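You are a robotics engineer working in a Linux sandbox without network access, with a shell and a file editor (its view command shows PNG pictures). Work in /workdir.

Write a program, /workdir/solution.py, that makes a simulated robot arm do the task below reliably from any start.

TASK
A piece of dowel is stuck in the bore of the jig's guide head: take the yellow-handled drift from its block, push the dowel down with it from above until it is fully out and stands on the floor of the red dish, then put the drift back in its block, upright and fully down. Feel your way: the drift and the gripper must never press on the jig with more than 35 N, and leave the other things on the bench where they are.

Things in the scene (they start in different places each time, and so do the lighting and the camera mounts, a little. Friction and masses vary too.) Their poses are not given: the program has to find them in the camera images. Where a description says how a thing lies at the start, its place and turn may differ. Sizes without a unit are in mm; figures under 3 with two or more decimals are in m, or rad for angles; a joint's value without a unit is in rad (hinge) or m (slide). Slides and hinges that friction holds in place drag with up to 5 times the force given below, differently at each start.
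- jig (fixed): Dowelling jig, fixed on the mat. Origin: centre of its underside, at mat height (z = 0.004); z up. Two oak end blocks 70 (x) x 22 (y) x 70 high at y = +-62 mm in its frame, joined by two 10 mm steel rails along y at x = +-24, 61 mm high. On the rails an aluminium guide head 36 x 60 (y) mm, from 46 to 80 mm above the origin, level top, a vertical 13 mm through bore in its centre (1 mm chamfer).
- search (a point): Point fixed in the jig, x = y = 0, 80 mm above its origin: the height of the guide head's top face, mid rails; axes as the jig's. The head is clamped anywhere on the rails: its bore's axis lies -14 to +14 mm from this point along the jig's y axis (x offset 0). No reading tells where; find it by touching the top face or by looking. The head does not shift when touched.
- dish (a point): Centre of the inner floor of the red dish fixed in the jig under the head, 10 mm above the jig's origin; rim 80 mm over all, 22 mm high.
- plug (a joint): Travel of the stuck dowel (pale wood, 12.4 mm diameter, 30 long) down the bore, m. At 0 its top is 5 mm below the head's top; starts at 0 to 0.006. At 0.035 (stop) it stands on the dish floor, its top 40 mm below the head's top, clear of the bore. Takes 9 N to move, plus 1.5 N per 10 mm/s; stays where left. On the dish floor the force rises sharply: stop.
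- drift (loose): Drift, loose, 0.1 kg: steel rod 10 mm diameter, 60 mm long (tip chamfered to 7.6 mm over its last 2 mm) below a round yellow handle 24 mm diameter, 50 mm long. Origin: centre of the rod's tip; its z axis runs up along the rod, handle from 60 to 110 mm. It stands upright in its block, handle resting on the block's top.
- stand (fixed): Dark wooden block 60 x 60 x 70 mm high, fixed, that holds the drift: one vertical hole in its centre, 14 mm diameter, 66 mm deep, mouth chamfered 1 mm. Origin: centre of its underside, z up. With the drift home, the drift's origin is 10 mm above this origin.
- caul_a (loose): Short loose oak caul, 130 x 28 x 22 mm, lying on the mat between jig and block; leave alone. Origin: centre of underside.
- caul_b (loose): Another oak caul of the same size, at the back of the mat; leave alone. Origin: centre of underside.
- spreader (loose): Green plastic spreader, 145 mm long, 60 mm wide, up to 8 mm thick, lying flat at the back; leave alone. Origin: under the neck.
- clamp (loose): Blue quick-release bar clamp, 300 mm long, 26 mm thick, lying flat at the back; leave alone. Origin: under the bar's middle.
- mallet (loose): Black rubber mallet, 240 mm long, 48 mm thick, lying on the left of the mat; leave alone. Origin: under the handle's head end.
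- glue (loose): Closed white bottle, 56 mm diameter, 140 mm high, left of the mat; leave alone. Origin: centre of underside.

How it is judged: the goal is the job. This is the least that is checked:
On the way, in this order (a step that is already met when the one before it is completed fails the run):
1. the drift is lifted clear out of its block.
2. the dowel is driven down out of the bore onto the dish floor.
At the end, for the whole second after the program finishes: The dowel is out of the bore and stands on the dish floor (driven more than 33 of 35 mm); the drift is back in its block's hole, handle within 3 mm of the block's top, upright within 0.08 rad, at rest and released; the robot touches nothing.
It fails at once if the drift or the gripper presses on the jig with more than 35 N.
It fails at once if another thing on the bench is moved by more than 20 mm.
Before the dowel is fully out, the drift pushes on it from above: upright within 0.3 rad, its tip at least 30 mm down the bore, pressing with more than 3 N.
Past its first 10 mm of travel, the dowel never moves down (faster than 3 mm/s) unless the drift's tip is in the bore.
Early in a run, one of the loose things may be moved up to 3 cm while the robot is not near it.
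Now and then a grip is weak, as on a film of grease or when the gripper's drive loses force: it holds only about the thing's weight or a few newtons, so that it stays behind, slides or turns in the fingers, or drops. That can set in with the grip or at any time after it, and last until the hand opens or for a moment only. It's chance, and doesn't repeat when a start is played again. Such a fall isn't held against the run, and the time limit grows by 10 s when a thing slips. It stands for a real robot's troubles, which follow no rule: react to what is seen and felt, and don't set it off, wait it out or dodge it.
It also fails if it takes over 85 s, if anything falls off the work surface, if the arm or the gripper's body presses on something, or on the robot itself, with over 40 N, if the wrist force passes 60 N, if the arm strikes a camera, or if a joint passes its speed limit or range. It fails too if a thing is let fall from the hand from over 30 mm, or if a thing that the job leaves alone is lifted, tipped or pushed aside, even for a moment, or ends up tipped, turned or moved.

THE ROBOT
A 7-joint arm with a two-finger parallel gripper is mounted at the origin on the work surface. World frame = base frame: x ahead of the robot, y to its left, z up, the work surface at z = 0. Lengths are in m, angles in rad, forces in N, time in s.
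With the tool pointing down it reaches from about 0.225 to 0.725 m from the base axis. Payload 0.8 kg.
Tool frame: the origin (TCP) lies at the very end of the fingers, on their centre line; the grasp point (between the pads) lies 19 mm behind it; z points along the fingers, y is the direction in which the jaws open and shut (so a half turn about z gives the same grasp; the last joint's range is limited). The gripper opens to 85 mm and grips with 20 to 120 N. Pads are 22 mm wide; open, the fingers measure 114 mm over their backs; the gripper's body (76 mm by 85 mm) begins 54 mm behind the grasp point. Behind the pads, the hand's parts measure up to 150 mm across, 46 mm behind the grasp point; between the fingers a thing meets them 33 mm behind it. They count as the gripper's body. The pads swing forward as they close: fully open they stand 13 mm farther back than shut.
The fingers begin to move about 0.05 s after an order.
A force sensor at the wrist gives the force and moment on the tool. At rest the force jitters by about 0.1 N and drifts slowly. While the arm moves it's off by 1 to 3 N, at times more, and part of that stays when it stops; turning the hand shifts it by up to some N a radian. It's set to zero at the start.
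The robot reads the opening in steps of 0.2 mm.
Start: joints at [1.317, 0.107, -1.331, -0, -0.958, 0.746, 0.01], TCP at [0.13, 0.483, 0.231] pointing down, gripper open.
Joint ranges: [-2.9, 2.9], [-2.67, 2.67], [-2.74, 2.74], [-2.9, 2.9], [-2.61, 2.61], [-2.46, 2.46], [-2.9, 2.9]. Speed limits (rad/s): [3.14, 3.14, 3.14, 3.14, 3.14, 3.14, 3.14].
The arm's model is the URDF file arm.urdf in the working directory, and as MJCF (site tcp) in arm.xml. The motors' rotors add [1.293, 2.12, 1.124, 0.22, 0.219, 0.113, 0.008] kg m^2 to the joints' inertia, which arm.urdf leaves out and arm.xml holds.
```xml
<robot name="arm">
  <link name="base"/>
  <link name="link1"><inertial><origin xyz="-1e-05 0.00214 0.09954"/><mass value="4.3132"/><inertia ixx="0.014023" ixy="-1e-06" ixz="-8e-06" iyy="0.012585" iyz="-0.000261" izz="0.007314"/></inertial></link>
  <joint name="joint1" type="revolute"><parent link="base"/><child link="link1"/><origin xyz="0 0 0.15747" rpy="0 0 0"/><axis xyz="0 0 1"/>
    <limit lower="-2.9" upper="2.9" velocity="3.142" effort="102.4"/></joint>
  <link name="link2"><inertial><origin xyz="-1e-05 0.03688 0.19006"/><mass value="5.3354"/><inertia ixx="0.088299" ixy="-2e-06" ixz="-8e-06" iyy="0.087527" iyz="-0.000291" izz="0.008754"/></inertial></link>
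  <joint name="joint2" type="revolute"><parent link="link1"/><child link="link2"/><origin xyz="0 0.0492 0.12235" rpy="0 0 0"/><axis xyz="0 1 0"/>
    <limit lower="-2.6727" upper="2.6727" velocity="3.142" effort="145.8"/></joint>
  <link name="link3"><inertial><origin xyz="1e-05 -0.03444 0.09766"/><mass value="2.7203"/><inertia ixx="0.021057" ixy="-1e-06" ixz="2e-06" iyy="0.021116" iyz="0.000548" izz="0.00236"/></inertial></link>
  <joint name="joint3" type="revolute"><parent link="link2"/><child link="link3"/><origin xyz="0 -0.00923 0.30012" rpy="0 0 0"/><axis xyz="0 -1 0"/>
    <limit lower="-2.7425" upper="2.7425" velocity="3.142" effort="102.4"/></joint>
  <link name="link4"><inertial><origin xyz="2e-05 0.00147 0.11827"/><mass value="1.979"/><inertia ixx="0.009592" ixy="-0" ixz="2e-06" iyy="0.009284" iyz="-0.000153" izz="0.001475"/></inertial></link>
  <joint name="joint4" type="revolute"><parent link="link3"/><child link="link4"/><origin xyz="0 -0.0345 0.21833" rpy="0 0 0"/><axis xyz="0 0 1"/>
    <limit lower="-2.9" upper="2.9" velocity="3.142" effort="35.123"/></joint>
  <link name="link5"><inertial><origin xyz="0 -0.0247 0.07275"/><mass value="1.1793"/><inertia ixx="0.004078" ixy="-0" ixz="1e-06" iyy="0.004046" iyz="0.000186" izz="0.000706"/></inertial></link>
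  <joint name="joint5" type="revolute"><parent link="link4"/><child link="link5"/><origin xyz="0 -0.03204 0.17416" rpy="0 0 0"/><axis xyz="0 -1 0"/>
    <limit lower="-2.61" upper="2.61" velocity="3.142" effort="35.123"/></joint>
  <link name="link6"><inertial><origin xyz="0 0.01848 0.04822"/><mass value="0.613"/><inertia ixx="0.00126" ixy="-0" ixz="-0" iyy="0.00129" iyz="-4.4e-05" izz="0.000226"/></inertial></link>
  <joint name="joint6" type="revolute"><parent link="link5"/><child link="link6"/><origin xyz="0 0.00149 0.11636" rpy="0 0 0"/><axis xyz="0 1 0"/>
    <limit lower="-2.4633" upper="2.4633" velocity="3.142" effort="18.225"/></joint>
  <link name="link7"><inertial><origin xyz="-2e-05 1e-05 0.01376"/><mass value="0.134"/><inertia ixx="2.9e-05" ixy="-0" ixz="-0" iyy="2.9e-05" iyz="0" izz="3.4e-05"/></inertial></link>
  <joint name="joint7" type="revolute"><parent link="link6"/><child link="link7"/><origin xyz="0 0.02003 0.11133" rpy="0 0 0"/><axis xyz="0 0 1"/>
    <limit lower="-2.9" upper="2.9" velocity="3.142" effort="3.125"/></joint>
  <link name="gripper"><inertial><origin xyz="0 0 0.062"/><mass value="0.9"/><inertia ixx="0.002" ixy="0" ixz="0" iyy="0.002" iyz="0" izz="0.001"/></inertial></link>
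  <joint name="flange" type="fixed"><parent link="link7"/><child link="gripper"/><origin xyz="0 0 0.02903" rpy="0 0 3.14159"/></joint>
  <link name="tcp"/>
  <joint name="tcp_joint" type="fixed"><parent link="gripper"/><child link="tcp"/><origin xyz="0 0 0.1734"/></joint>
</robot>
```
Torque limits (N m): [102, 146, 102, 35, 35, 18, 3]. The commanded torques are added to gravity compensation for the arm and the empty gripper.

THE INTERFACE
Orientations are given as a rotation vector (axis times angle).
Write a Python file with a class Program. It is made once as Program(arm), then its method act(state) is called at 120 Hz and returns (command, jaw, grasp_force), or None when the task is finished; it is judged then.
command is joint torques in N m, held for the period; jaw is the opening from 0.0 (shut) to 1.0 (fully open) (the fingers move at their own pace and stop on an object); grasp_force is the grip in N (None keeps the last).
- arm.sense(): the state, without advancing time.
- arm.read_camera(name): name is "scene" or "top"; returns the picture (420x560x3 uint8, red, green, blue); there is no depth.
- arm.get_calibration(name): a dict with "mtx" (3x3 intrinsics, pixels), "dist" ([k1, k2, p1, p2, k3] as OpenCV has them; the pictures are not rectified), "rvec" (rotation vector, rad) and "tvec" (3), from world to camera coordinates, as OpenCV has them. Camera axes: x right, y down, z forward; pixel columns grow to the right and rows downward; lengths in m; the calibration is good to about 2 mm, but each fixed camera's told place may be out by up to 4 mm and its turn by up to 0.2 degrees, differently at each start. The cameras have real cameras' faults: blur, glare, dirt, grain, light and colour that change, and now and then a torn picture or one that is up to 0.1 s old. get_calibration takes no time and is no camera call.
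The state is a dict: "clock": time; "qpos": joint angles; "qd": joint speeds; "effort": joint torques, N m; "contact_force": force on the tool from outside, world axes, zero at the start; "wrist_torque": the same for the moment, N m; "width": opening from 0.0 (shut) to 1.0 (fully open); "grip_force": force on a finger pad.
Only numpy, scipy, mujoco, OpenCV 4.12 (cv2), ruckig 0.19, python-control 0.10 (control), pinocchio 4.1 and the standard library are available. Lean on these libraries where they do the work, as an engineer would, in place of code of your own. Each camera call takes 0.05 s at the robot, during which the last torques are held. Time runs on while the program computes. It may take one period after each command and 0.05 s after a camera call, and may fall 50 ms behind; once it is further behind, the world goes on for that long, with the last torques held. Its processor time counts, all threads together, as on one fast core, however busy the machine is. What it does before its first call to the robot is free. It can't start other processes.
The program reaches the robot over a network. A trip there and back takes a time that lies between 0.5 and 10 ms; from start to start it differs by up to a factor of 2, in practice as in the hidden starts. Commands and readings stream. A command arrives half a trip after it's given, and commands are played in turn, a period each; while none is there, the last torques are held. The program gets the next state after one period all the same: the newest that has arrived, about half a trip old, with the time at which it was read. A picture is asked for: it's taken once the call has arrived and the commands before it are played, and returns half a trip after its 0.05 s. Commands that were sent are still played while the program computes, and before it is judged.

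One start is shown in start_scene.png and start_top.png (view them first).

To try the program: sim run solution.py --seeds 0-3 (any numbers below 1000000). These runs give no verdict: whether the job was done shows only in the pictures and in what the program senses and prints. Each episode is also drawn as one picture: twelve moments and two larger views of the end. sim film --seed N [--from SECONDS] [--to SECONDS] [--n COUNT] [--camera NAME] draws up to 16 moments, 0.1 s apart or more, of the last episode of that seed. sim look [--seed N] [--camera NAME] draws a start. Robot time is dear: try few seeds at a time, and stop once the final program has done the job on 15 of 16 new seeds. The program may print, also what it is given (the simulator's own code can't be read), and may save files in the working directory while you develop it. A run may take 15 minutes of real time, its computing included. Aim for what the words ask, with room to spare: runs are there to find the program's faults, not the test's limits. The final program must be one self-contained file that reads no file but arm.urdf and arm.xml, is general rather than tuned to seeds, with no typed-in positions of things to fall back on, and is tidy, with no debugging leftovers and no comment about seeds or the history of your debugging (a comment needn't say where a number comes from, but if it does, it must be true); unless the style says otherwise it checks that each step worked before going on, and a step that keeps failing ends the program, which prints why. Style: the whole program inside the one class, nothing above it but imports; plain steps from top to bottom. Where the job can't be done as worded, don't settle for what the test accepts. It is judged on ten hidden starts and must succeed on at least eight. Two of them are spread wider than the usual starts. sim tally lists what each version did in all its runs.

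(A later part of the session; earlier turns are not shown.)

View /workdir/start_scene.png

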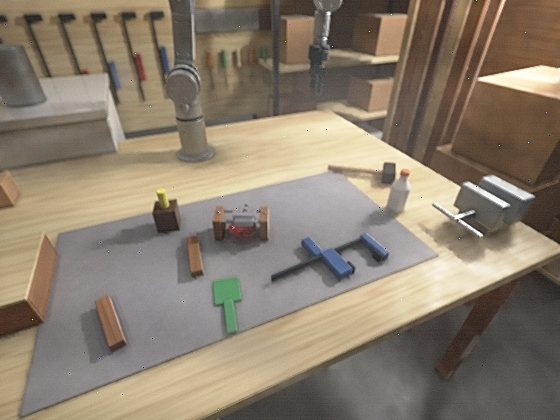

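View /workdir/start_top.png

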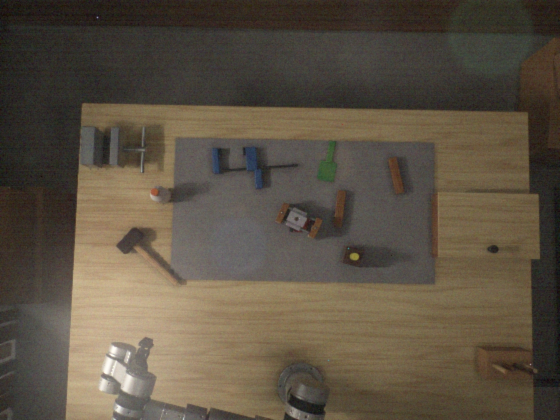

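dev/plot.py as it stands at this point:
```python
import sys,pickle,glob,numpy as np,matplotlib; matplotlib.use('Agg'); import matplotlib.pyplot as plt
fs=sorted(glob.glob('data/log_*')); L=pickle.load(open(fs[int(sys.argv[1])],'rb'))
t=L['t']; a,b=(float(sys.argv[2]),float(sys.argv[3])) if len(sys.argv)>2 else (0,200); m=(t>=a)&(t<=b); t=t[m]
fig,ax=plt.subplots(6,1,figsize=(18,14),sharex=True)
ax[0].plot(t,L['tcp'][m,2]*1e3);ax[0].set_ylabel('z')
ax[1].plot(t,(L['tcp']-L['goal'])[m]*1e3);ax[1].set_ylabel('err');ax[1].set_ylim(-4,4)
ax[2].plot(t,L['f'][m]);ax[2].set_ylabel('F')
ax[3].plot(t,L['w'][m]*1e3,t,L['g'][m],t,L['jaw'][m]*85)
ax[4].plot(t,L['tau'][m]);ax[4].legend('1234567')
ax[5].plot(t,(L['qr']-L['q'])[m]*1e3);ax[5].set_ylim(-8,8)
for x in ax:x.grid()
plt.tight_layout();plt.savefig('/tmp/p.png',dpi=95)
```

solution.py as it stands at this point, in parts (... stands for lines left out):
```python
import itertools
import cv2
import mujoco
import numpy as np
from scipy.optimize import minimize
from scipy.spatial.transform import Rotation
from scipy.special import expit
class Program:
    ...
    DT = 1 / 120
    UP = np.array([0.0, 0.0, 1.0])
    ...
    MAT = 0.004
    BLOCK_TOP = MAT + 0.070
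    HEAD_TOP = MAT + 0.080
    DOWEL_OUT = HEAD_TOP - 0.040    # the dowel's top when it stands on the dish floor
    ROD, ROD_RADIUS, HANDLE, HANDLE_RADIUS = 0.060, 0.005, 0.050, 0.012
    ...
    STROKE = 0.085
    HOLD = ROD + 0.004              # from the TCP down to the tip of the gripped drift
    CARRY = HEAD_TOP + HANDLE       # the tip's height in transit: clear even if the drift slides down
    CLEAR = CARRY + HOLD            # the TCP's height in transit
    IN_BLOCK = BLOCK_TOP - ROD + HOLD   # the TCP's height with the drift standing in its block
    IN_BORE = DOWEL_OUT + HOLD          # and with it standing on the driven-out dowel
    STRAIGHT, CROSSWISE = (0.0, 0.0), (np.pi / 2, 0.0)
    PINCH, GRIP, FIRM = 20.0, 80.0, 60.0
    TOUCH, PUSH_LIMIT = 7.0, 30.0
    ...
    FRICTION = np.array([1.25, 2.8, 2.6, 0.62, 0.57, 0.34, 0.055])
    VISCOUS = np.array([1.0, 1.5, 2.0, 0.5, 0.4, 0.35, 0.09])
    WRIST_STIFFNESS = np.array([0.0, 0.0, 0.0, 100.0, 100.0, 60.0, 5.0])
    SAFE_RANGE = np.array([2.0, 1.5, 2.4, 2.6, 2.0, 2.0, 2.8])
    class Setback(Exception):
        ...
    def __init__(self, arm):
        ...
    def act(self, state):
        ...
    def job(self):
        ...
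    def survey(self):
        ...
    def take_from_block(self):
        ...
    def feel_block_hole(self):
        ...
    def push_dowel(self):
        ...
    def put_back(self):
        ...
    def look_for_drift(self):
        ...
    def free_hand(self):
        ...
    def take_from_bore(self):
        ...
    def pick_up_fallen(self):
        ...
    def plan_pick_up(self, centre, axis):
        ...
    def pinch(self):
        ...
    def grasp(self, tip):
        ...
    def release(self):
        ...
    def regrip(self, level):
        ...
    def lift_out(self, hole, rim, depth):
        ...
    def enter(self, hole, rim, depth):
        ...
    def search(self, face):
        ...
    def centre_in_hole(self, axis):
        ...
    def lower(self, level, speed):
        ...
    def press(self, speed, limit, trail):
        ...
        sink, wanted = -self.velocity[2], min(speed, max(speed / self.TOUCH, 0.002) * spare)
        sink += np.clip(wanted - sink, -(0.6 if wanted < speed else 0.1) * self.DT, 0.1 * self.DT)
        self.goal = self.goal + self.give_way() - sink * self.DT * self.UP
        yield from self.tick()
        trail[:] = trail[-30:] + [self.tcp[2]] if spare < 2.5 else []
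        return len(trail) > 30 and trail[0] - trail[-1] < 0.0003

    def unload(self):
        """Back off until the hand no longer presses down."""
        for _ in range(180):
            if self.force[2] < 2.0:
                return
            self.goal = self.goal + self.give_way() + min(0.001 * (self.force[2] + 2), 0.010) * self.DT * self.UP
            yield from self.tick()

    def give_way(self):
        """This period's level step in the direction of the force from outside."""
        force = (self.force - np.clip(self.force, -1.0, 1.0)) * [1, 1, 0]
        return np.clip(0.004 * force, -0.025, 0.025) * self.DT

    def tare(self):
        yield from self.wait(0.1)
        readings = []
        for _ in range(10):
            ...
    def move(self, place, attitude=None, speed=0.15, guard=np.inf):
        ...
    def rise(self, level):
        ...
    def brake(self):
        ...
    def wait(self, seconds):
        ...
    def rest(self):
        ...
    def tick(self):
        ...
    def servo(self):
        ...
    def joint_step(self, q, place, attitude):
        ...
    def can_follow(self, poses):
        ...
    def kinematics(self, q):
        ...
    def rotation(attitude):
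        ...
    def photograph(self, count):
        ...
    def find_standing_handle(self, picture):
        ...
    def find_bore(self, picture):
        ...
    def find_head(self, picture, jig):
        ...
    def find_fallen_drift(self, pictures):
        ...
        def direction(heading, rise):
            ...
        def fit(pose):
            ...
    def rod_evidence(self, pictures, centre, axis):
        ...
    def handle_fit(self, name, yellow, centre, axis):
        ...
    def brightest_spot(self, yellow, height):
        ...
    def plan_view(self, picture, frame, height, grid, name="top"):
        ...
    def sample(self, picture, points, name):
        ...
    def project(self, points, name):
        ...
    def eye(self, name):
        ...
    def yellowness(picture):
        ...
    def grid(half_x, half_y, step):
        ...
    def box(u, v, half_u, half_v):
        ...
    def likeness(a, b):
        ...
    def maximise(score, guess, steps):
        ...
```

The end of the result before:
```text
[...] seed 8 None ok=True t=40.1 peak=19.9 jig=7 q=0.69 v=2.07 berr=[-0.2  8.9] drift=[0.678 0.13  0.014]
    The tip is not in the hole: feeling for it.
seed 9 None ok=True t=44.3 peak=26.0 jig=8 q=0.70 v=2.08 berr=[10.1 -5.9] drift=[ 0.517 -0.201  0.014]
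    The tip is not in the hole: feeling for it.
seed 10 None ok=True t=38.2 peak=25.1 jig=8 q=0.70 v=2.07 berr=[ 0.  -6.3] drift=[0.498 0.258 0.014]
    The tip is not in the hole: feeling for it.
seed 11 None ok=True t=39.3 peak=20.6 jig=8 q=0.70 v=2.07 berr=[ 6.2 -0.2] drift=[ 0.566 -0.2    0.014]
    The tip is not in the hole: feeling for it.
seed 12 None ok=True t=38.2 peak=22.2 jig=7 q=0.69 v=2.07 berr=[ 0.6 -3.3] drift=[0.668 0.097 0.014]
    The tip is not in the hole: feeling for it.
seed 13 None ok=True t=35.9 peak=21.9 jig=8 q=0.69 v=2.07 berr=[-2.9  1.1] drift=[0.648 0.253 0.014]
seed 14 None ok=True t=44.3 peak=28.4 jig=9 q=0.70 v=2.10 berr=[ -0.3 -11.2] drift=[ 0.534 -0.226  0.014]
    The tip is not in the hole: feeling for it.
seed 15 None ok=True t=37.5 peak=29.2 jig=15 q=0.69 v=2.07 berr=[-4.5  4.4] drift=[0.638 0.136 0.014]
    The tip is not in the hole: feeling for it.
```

```bash
cd /workdir; export OMP_NUM_THREADS=1 OPENBLAS_NUM_THREADS=1; python dev/ltest.py "[(i+100,(t,*k)) for i,(t,k) in enumerate((t,k) for t in np.arange(8.9,30,1.3).round(1).tolist() for k in [(.25,.85,1),(99,2.5,0),(99,.8,1)])]" > /tmp/o.txt; grep -c ok=True /tmp/o.txt; grep -v ok=True /tmp/o.txt; grep -o ' t=[0-9.]*' /tmp/o.txt | sort | tail -4; grep -o 'jig=[0-9]*' /tmp/o.txt | sort -t= -k2 -n | tail -2;grep -o 'peak=[0-9]*' /tmp/o.txt | sort -t= -k2 -n | tail -2
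```

```bash
cd /workdir; cat > dev/offtail.py <<'E'


_R = Program
class Program(_R):
    """Test harness: spoils the seen bore by 7 mm, to try the search."""
    def find_bore(self, picture):
        b, f = _R.find_bore(self, picture)
        a = b[0] * 1e4
        return b + 0.007 * np.array([np.cos(a), np.sin(a)]), f
E
cat solution.py dev/tail.py dev/offtail.py > dev/run.py; sim run dev/run.py --seeds 10-11 | grep -v -e printed; python dev/plot.py -1 15 32;  cat solution.py dev/tail.py dev/droptail.py > dev/run.py; sim run dev/run.py --seeds 3-6 | grep -v -e printed
```

View /tmp/p.png

```text
51
 t=45.9
 t=47.2
 t=58.3
 t=77.2
jig=12
jig=13
peak=28
peak=30
```

```text
seed 10: ran (41.83 s, 0.25 s of it while the program computed)
  peaks (forces smoothed over 0.04 s; joint_speed as a share of its limit): {'wrist_N': 21.32, 'joint_speed': 0.7}
    The tip is not in the hole: feeling for it.
    The dowel slid 30 mm at 14 N and met the dish floor.
    Done: the dowel is out and the drift is back in its block.
    /workdir/data/log_1799216960.611.pkl
seed 11: ran (39.83 s, 0.13 s of it while the program computed)
  peaks (forces smoothed over 0.04 s; joint_speed as a share of its limit): {'wrist_N': 21.29, 'joint_speed': 0.65}
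    The tip is not in the hole: feeling for it.
    The dowel slid 34 mm at 14 N and met the dish floor.
    Done: the dowel is out and the drift is back in its block.
    /workdir/data/log_1799216966.482.pkl
seed 10 drawn, picture: /workdir/pics/film_41_10.png
seed 11 drawn, picture: /workdir/pics/film_41_11.png
2 run
seed 3: ran (64.58 s, 0.68 s of it while the program computed)
  peaks (forces smoothed over 0.04 s; joint_speed as a share of its limit): {'wrist_N': 20.87, 'joint_speed': 0.76}
    HARNESS drop at 15.5333 [0.51093896 0.08967468 0.19847861]
    Setback at 15.9 s: the drift slipped out of the fingers.
    Picking the drift up at [ 0.639 -0.043  0.019].
    The dowel slid 30 mm at 14 N and met the dish floor.
    Done: the dowel is out and the drift is back in its block.
    /workdir/data/log_1799217070.881.pkl
seed 4: ran (68.18 s, 0.66 s of it while the program computed)
  peaks (forces smoothed over 0.04 s; joint_speed as a share of its limit): {'wrist_N': 20.97, 'joint_speed': 0.78}
    HARNESS drop at 15.9083 [ 0.60295934 -0.0440279   0.19851255]
    Setback at 16.2 s: the drift slipped out of the fingers.
    Picking the drift up at [ 0.723 -0.011  0.019].
    The tip is not in the hole: feeling for it.
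    The dowel slid 29 mm at 14 N and met the dish floor.
    Done: the dowel is out and the drift is back in its block.
    /workdir/data/log_1799217075.834.pkl
seed 5: ran (69.33 s, 0.68 s of it while the program computed)
  peaks (forces smoothed over 0.04 s; joint_speed as a share of its limit): {'wrist_N': 21.58, 'joint_speed': 0.73}
    The grip is weak: gripping anew.
    HARNESS drop at 17.3167 [ 0.5851514  -0.08674164  0.197983  ]
    Setback at 17.7 s: the drift slipped out of the fingers.
    Picking the drift up at [ 0.545 -0.209  0.095].
    The grip is weak: gripping anew.
    The dowel slid 30 mm at 14 N and met the dish floor.
    Done: the dowel is out and the drift is back in its block.
    /workdir/data/log_1799217081.385.pkl
seed 6: ran (29.82 s, 2.41 s of it while the program computed)
  peaks (forces smoothed over 0.04 s; joint_speed as a share of its limit): {'wrist_N': 3.47, 'joint_speed': 0.65}
    HARNESS drop at 16.0833 [0.59414694 0.07424132 0.19833599]
    Setback at 16.4 s: the drift slipped out of the fingers.
    Picking the drift up at [0.744 0.232 0.019].
    Setback at 19.5 s: the fallen drift is out of reach.
    Picking the drift up at [0.744 0.232 0.019].
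    Setback at 21.8 s: the fallen drift is out of reach.
    Picking the drift up at [0.744 0.232 0.019].
    Setback at 24.0 s: the fallen drift is out of reach.
    Picking the drift up at [0.744 0.232 0.019].
    Setback at 26.2 s: the fallen drift is out of reach.
    Stopped at 28.0 s: five tries were not enough; in the last, the fallen drift is out of reach.
    /workdir/data/log_1799217036.959.pkl
seed 3 drawn, picture: /workdir/pics/film_45_3.png
seed 4 drawn, picture: /workdir/pics/film_45_4.png
seed 5 drawn, picture: /workdir/pics/film_45_5.png
seed 6 drawn, picture: /workdir/pics/film_45_6.png
4 run
```

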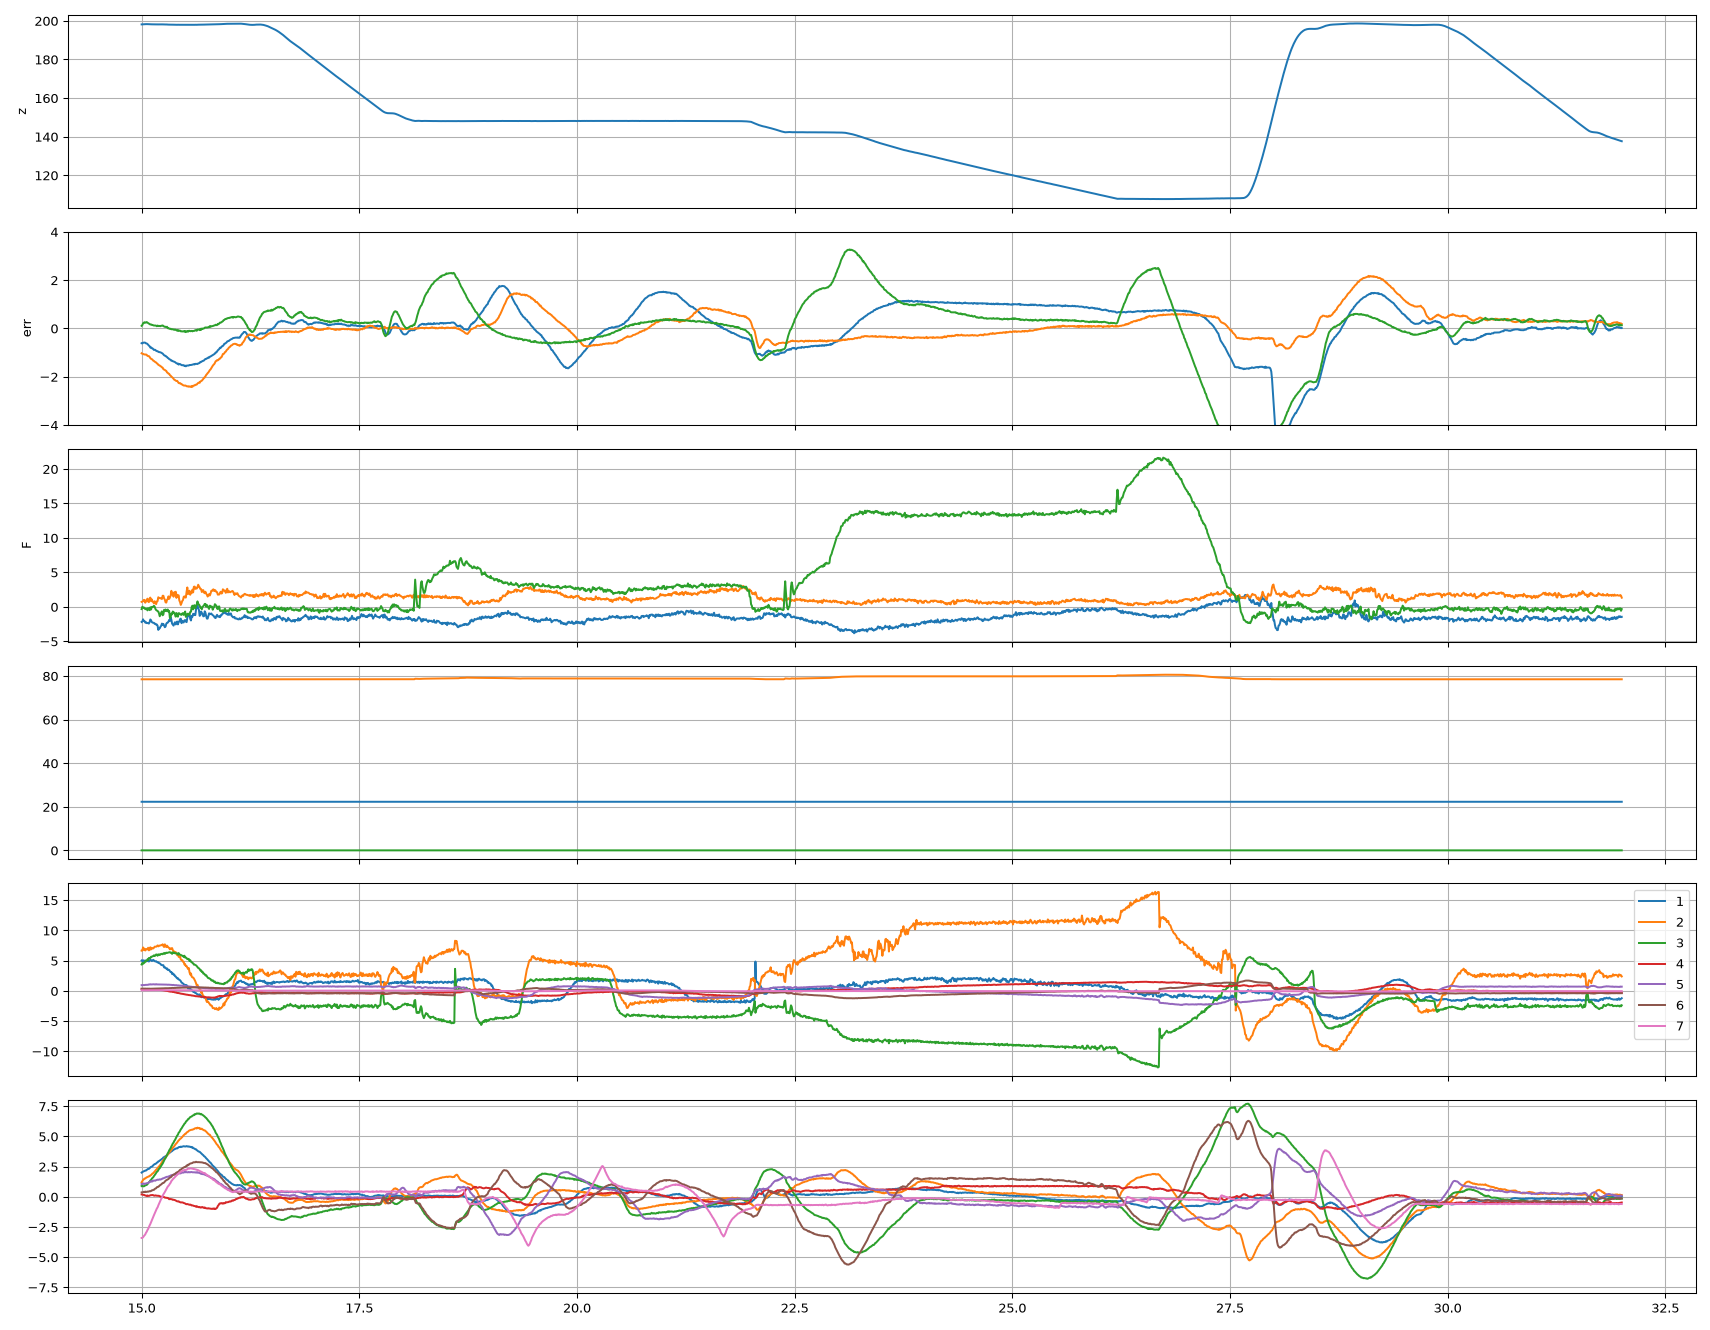

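```bash
cd /workdir; python - <<'E'
s=open('solution.py').read()
a=s.index('    def unload(');b=s.index('    def give_way')
s=s[:a]+'''    def unload(self):
        """Back off until the hand no longer presses down, then restart the servo from where the hand is."""
        for _ in range(180):
            if self.force[2] < 2.0:
                break
            self.goal = self.goal + self.give_way() + min(0.001 * (self.force[2] + 2), 0.010) * self.DT * self.UP
            yield from self.tick()
        self.goal, self.integral = self.tcp, np.zeros(7)
        self.q_ref = self.q_ref + self.joint_step(self.q_ref, self.goal, self.attitude)
        yield from self.wait(0.02)

'''+s[b:]
open('solution.py','w').write(s)
E
cat > dev/slacktail.py <<'E'


_S = Program
class Program(_S):
    """Test harness: slackens the fingers in mid-push, to try the recovery."""
    slack = 0
    def act(self, st):
        out = _S.act(self, st)
        if self.slack == 0 and len(self.drag) > 10: self.slack = 1; print('HARNESS slack', st['clock'])
        if self.slack == 1 and not self.holding: self.slack = 2
        if out and self.slack == 1: return out[0], 0.0245 / 0.085, 20.0
        return out
E
cat solution.py dev/tail.py dev/slacktail.py > dev/run.py; sim run dev/run.py --seeds 12 | grep -v -e printed; python dev/plot.py -1 17 36
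```

View /tmp/p.png

```bash
cd /workdir; sed -n 1,330p solution.py; awk 'length>120{print FILENAME": "FNR": "length}' solution.py
```

```text
seed 12: ran (66.82 s, 0.19 s of it while the program computed)
  peaks (forces smoothed over 0.04 s; joint_speed as a share of its limit): {'wrist_N': 21.49, 'joint_speed': 0.66}
    The grip is weak: gripping anew.
    HARNESS slack 21.3833
    Setback at 25.6 s: the dowel was not felt to slide all the way to the dish floor.
    The dowel slid 34 mm at 14 N and met the dish floor.
    Done: the dowel is out and the drift is back in its block.
    /workdir/data/log_1799217220.295.pkl
seed 12 drawn, picture: /workdir/pics/film_46_12.png
1 run
```

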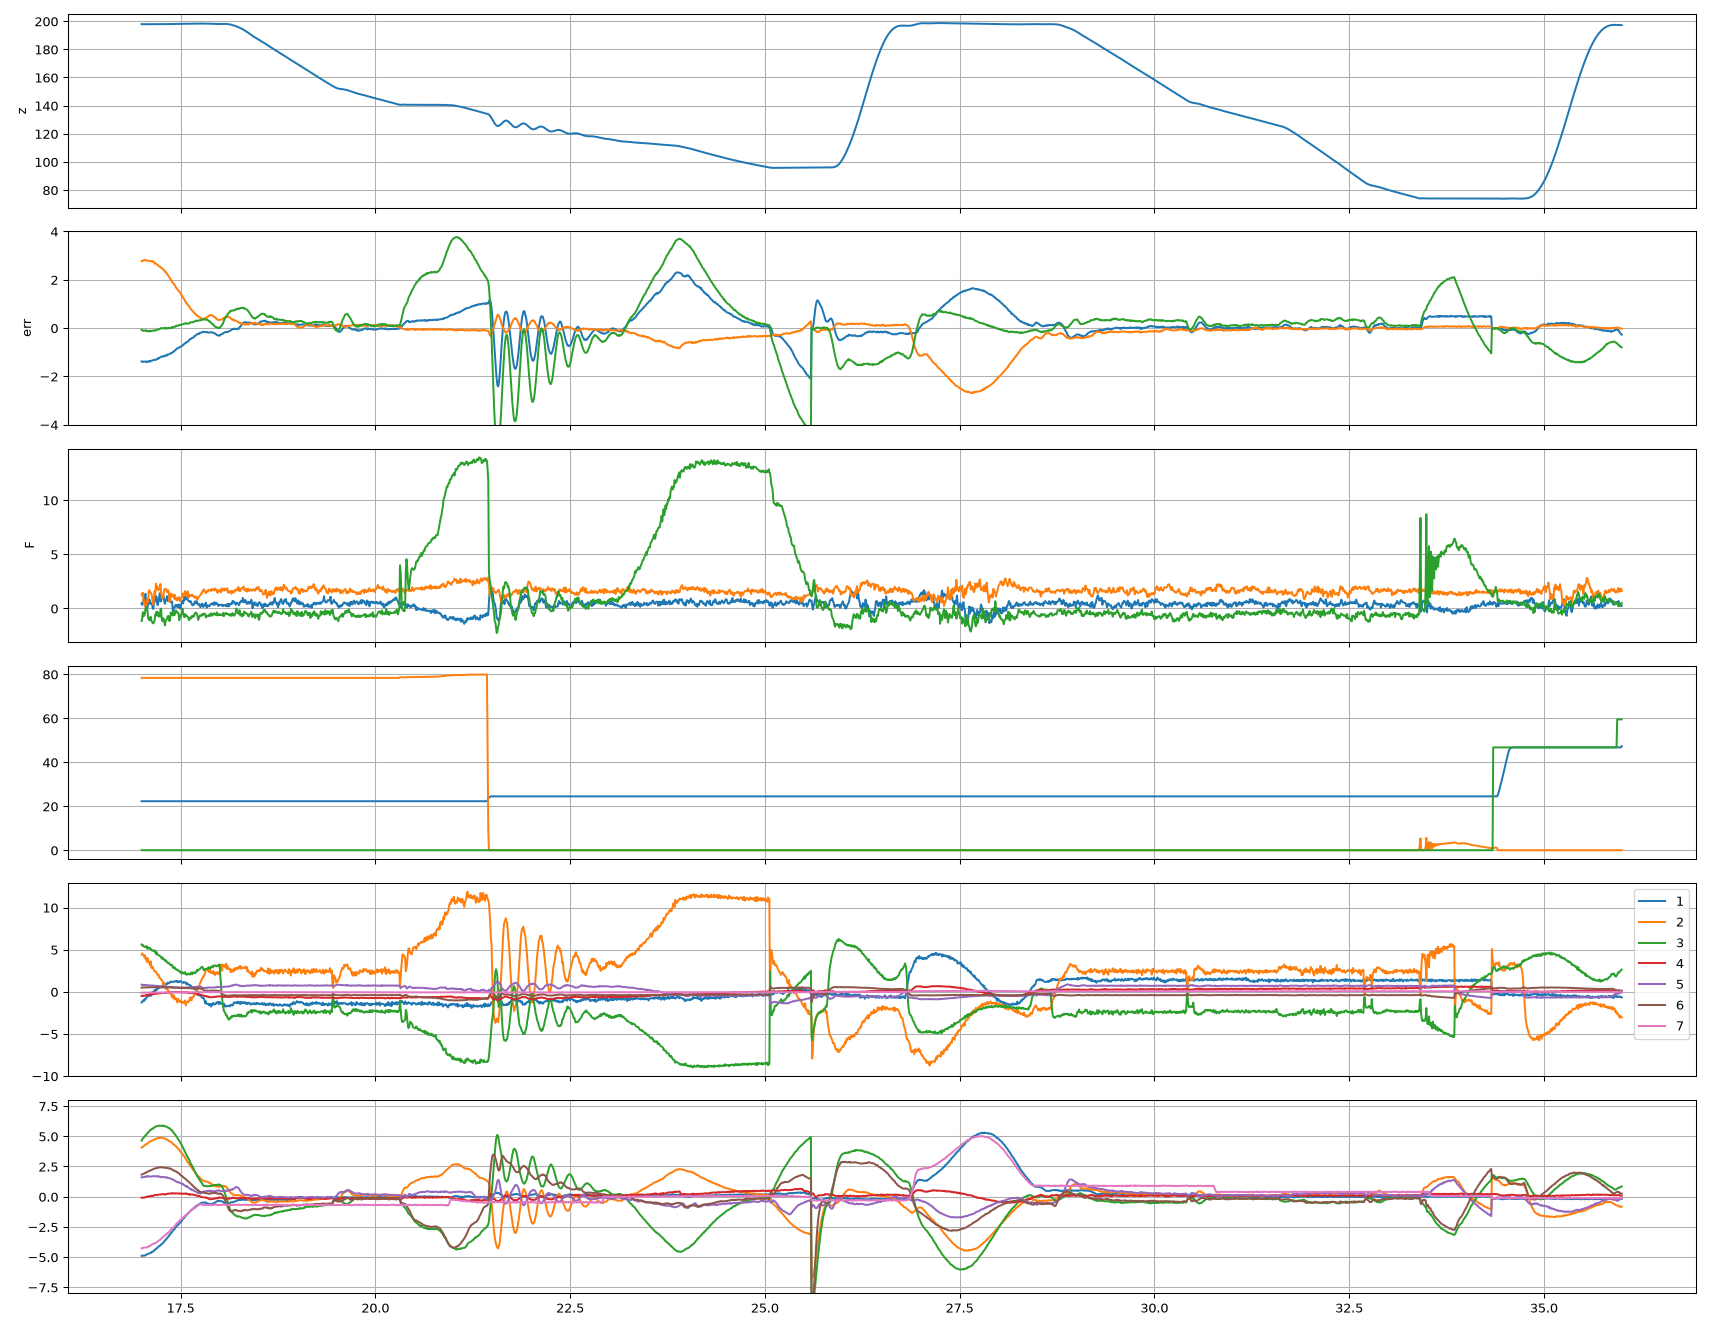

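```text
import itertools

import cv2
import mujoco
import numpy as np
from scipy.optimize import minimize
from scipy.spatial.transform import Rotation
from scipy.special import expit


class Program:
    """Drives a stuck dowel out of a jig with a drift and puts the drift back.

    The top camera finds the drift and the bore. Feeling the hole in the drift's block shows how far
    the camera is out, and all contact is made under force control. The steps are generators that
    move the hand's goal and yield once a period; act() servoes the arm to that goal.
    """

    DT = 1 / 120
    UP = np.array([0.0, 0.0, 1.0])

    # The things (m).
    MAT = 0.004
    BLOCK_TOP = MAT + 0.070
    HEAD_TOP = MAT + 0.080
    DOWEL_OUT = HEAD_TOP - 0.040    # the dowel's top when it stands on the dish floor
    ROD, ROD_RADIUS, HANDLE, HANDLE_RADIUS = 0.060, 0.005, 0.050, 0.012

    # The hand (m, N). Its attitude is (heading, pitch): the jaw axis always stays level.
    STROKE = 0.085
    HOLD = ROD + 0.004              # from the TCP down to the tip of the gripped drift
    CARRY = HEAD_TOP + HANDLE       # the tip's height in transit: clear even if the drift slides down
    CLEAR = CARRY + HOLD            # the TCP's height in transit
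    IN_BLOCK = BLOCK_TOP - ROD + HOLD   # the TCP's height with the drift standing in its block
    IN_BORE = DOWEL_OUT + HOLD          # and with it standing on the driven-out dowel
    STRAIGHT, CROSSWISE = (0.0, 0.0), (np.pi / 2, 0.0)
    PINCH, GRIP, FIRM = 20.0, 80.0, 60.0
    TOUCH, PUSH_LIMIT = 7.0, 30.0

    # The servo: joint friction (N m, N m s/rad) and added stiffness for the light joints (N m/rad).
    FRICTION = np.array([1.25, 2.8, 2.6, 0.62, 0.57, 0.34, 0.055])
    VISCOUS = np.array([1.0, 1.5, 2.0, 0.5, 0.4, 0.35, 0.09])
    WRIST_STIFFNESS = np.array([0.0, 0.0, 0.0, 100.0, 100.0, 60.0, 5.0])
    SAFE_RANGE = np.array([2.0, 1.5, 2.4, 2.6, 2.0, 2.0, 2.8])

    class Setback(Exception):
        """A step did not work; the text says why."""

    def __init__(self, arm):
        self.arm = arm
        self.model = mujoco.MjModel.from_xml_path("arm.xml")
        self.model.opt.gravity[:] = 0
        self.model.opt.disableflags |= mujoco.mjtDisableBit.mjDSBL_CONSTRAINT
        self.data = mujoco.MjData(self.model)
        self.cameras = {name: arm.get_calibration(name) for name in ("top", "scene")}
        self.camera_error = {name: np.zeros(3) for name in self.cameras}

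        self.state = arm.sense()
        self.posture = self.q_ref = self.state["qpos"].copy()
        self.qd_ref, self.qdd_ref, self.link_speed, self.integral = np.zeros((4, 7))
        self.goal, turn, _ = self.kinematics(self.q_ref)
        self.attitude = np.array([np.arctan2(turn[1, 0], turn[0, 0]), np.arcsin(turn[2, 0])])
        self.velocity, self.wrist, self.zero = np.zeros((3, 3))
        self.jaw, self.grip = 0.7, self.PINCH
        self.resting = self.holding = self.weak = self.felt = self.dowel_out = False

        self.tip = -self.HOLD * self.UP     # from the TCP to the drift's tip
        self.drag = []                      # the push force for each half millimetre the dowel has moved
        self.steps = self.job()

    def act(self, state):
        elapsed = state["clock"] - self.state["clock"]
        if elapsed > 0:
            self.link_speed += 0.6 * ((state["qpos"] - self.state["qpos"]) / elapsed - self.link_speed)
        self.state = state
        self.tcp, self.tcp_turn, _ = self.kinematics(state["qpos"])
        self.wrist += 0.5 * (state["contact_force"] - self.wrist)
        self.force = self.wrist - self.zero
        self.width = state["width"] * self.STROKE
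        before = self.goal
        try:
            next(self.steps)
        except StopIteration:
            return None
        except self.Setback as why:
            print(f"Stopped at {state['clock']:.1f} s: {why}.")
            return None
        self.velocity = (self.goal - before) / self.DT
        return np.zeros(7) if self.resting else self.servo(), self.jaw, self.grip

    # ---------------------------------------------------------------- the job

    def job(self):
        yield from self.survey()
        where = "block"
        for _ in range(5):
            try:
                if where != "block":
                    yield from self.take_from_bore() if where == "bore" else self.pick_up_fallen()
                    yield from self.put_back()
                if not self.dowel_out:
                    yield from self.take_from_block()
                    yield from self.push_dowel()
                    yield from self.put_back()
                trouble = "the drift did not stay in its block"
            except self.Setback as why:
                trouble = str(why)
                print(f"Setback at {self.state['clock']:.1f} s: {trouble}.")
                yield from self.free_hand()
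            where = yield from self.look_for_drift()
            if where == "block" and self.dowel_out:
                print("Done: the dowel is out and the drift is back in its block.")
                return
        raise self.Setback(f"five tries were not enough; in the last, {trouble}")

    def survey(self):
        """Find the drift and the bore."""
        for _ in range(4):
            self.first_pictures = yield from self.photograph(6)
            self.handle_seen, handle_fit = self.find_standing_handle(self.first_pictures["top"])
            self.bore_seen, bore_fit = self.find_bore(self.first_pictures["top"])
            if handle_fit > 0.7 and bore_fit > 0.4:
                self.block, self.bore = self.handle_seen[:2], self.bore_seen
                return
            yield from self.wait(0.5)
        raise self.Setback("the top camera does not show both the drift and the jig")

    def take_from_block(self):
        """Centre on the handle, grip it, feel out the block's hole and lift the drift clear."""
        self.jaw = 0.7
        yield from self.move([*self.block, self.IN_BLOCK + 0.075], self.STRAIGHT if self.felt else self.CROSSWISE, 0.35)
        yield from self.move([*self.block, self.IN_BLOCK], guard=12)
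        if not self.felt:
            yield from self.pinch()
            self.jaw, centred = 0.65, self.tcp[:2]
            yield from self.wait(0.2)
            yield from self.move([*centred, self.IN_BLOCK], self.STRAIGHT)
        yield from self.grasp(-self.HOLD * self.UP)
        yield from self.feel_block_hole()
        yield from self.lift_out(self.block, self.BLOCK_TOP, self.ROD)

    def feel_block_hole(self):
        """Find the hole's centre with the rod, and correct the top camera and the bore's place by it."""
        for _ in range(3):
            yield from self.move(self.goal + 0.006 * self.UP)
            found = self.felt or (yield from self.centre_in_hole(np.array([0.0, 1.0, 0.0])))
            if found and not self.weak and (yield from self.centre_in_hole(np.array([1.0, 0.0, 0.0]))) and not self.weak:
                self.block, self.felt = self.goal[:2], True
                self.camera_error["top"][:2] = self.handle_seen[:2] - self.block
                self.bore = self.bore_seen - self.camera_error["top"][:2]
                return
            yield from self.tare()
            yield from self.lower(self.IN_BLOCK - 0.002, 0.015)
            yield from self.regrip(self.IN_BLOCK)
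        raise self.Setback("the block's hole was not felt through the drift")

    def push_dowel(self):
        """Enter the bore, push until the dish floor stops the dowel and lift the drift out again."""
        yield from self.enter(self.bore, self.HEAD_TOP, 0.005)
        mark, limit, trail, stopped = self.tcp[2], self.PUSH_LIMIT, [], False
        while self.tcp[2] > self.IN_BORE - 0.012 and not stopped:
            if self.tcp[2] < mark - 0.0005:
                mark -= 0.0005
                if self.force[2] > self.TOUCH:
                    self.drag.append(self.force[2])
                if len(self.drag) > 15:
                    limit = min(np.median(self.drag) + 8, self.PUSH_LIMIT)
            stopped = yield from self.press(0.010, limit, trail)
        yield from self.unload()
        if not stopped or len(self.drag) * 0.0005 < 0.025:
            raise self.Setback("the dowel was not felt to slide all the way to the dish floor")
        self.dowel_out, self.bore = True, self.tcp[:2]
        print(f"The dowel slid {len(self.drag) / 2:.0f} mm at {np.median(self.drag):.0f} N and met the dish floor.")
        if self.weak or abs(self.tcp[2] - self.IN_BORE) > 0.003:
            yield from self.regrip(self.IN_BORE)
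        yield from self.lift_out(self.bore, self.HEAD_TOP, self.HEAD_TOP - self.DOWEL_OUT)

    def put_back(self):
        """Lower the drift into its block until the handle sits, and let go."""
        yield from self.enter(self.block, self.BLOCK_TOP, self.ROD)
        yield from self.release()
        yield from self.rise(self.CLEAR)

    def look_for_drift(self):
        """Clear the view and tell whether the drift stands in the "block" or the "bore", or has "fallen"."""
        self.jaw = 0.7
        yield from self.wait(0.2)
        yield from self.rise(self.CLEAR)
        yield from self.move([*self.goal[:2] * 0.3 / np.linalg.norm(self.goal[:2]), self.CLEAR], self.STRAIGHT, 0.3)
        last = np.full(3, np.inf)
        for _ in range(10):
            pictures = yield from self.photograph(3)
            centre, fit = self.find_standing_handle(pictures["top"])
            if fit > 0.85 and np.linalg.norm(centre[:2] - self.block) < 0.006:
                return "block"
            centre, axis, fit = self.find_fallen_drift(pictures)
            if fit > 0.6 and np.linalg.norm(centre - last) < 0.003:
                if axis[2] > 0.95 and np.linalg.norm(centre[:2] - self.block) < 0.010:
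                    return "block"
                in_bore = [*self.bore, self.DOWEL_OUT + self.ROD + self.HANDLE / 2]
                if axis[2] > 0.95 and np.linalg.norm(centre - in_bore) < 0.012 and self.dowel_out:
                    return "bore"
                self.fallen = centre, axis
                return "fallen"
            last = centre
            yield from self.wait(0.3)
        raise self.Setback("the drift is not to be seen at rest")

    # ---------------------------------------------------------------- after a setback

    def free_hand(self):
        """Come to rest and, if the drift is still in the hand, take it back to its block."""
        try:
            yield from self.brake()
            if self.holding:
                yield from self.put_back()
        except self.Setback:
            if self.holding:
                raise
            yield from self.brake()

    def take_from_bore(self):
        """Fetch a drift that stayed behind in the bore."""
        self.jaw = 0.65
        yield from self.move([*self.bore, self.IN_BORE + 0.075], self.STRAIGHT, 0.3)
        yield from self.move([*self.bore, self.IN_BORE], guard=12)
        yield from self.grasp(-self.HOLD * self.UP)
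        yield from self.lift_out(self.bore, self.HEAD_TOP, self.HEAD_TOP - self.DOWEL_OUT)

    def pick_up_fallen(self):
        """Grip a fallen drift at a slant and pitch the hand until the drift hangs upright over its block."""
        centre, axis = self.fallen
        print(f"Picking the drift up at {centre.round(3)}.")
        yield from self.rest()
        above, place, lifted, over_block = self.plan_pick_up(centre, axis)
        self.jaw = 0.47
        yield from self.move(*above, speed=0.3)
        yield from self.move(place[0] + 0.025 * self.UP, guard=10)
        yield from self.tare()
        yield from self.lower(place[0][2], 0.025)
        if self.tcp[2] > place[0][2] + 0.006:
            raise self.Setback("there is no room for the fingers beside the fallen drift")
        yield from self.unload()
        yield from self.grasp(centre - axis * (self.ROD + self.HANDLE / 2) - self.tcp)
        yield from self.move(*lifted)
        yield from self.move(*over_block, speed=0.2)
        self.tip = self.rotation(over_block[1]) @ self.rotation(place[1]).T @ self.tip

    def plan_pick_up(self, centre, axis):
        """The hand poses for pick_up_fallen: the first within reach, trying small slants and turns first."""
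        tilt, tip = np.arccos(axis[2]), centre - axis * (self.ROD + self.HANDLE / 2)
        plans = []
        for slant, side, last_heading in itertools.product(np.radians([55, 65, 75, 85]), (1, -1), np.arange(-5, 6) / 2):
            slant = min(slant, tilt)
            first = np.array([np.arctan2(side * axis[1], side * axis[0]), side * (slant - tilt)])
            last = np.array([last_heading, side * slant])
            place = centre + self.rotation(first)[:, 2] * (0.011 - 0.010 * np.cos(slant))
            high = np.array([*place[:2], max(self.CLEAR - 0.03, place[2] + 0.09)])
            over_block = [*self.block, self.CARRY] - self.rotation(last) @ self.rotation(first).T @ (tip - place)
            effort = 10 * max(slant, 1.1) + abs(first[0]) + abs(last[0] - first[0]) + abs(last[0])
            plans.append((effort, [(high, first), (place, first), (high, first), (over_block, last)]))
        for _, poses in sorted(plans, key=lambda plan: plan[0]):
            over_block, last = poses[-1]
            if self.can_follow(poses + [(over_block - 0.12 * self.UP, last)]):
                return poses
        raise self.Setback("the fallen drift is out of reach")

    # ---------------------------------------------------------------- handling the drift

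    def pinch(self):
        """Close the fingers gently, letting the hand follow the handle sideways."""
        yield from self.tare()
        self.grip, axis = self.PINCH, self.rotation(self.attitude)[:, 1]
        while self.jaw * self.STROKE > 0.010:
            self.jaw -= 0.03 * self.DT / self.STROKE
            self.goal = self.goal + axis * (self.give_way() @ axis)
            yield from self.tick()
        self.jaw = 0.0

    def grasp(self, tip):
        """Grip the handle and check the opening and the pad force. tip is from the TCP to the drift's tip."""
        for _ in range(3):
            yield from self.pinch()
            if abs(self.width - 2 * self.HANDLE_RADIUS) > 0.004:
                raise self.Setback("the fingers did not close on the handle")
            for grip in np.linspace(self.PINCH, self.GRIP, 30):
                self.grip = grip
                yield from self.tick()
            yield from self.wait(0.1)
            if self.state["grip_force"] > self.FIRM:
                self.holding, self.weak, self.tip = True, False, tip
                return
            print("The grip is weak: gripping anew.")
            self.jaw = 0.45
            yield from self.wait(0.35)
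        raise self.Setback("the gripper does not reach its force")

    def release(self):
        yield from self.unload()
        self.holding, self.jaw = False, 0.55
        yield from self.wait(0.35)

    def regrip(self, level):
        """Let go of the drift where it stands in a hole and grip it anew at level."""
        print("The drift is not held firmly: gripping it anew.")
        place = [*self.tcp[:2], level]
        yield from self.release()
        yield from self.move(place, guard=12)
        yield from self.grasp(-self.HOLD * self.UP)

    def lift_out(self, hole, rim, depth):
        """Lift the drift clear of a hole; stand it back in there and regrip if the grip weakens on the way."""
        for _ in range(3):
            yield from self.rise(self.CLEAR)
            if not self.weak:
                return
            yield from self.enter(hole, rim, depth)
            yield from self.regrip(rim - depth + self.HOLD)
        raise self.Setback("the grip keeps weakening")

    def enter(self, hole, rim, depth):
        """Carry the drift to a hole and lower its tip, by about depth, until it rests on something inside."""
        hole, rim = hole - self.tip[:2], rim - self.tip[2]
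        yield from self.rise(self.CARRY - self.tip[2])
        yield from self.move([*hole, self.goal[2]], speed=0.2, guard=20)
        yield from self.tare()
        yield from self.lower(rim + 0.006, 0.035)
        face = -np.inf
        for attempt in range(4):
            yield from self.lower(rim - 0.012, 0.015)
solution.py: 147: 121
solution.py: 614: 123
solution.py: 656: 121
```

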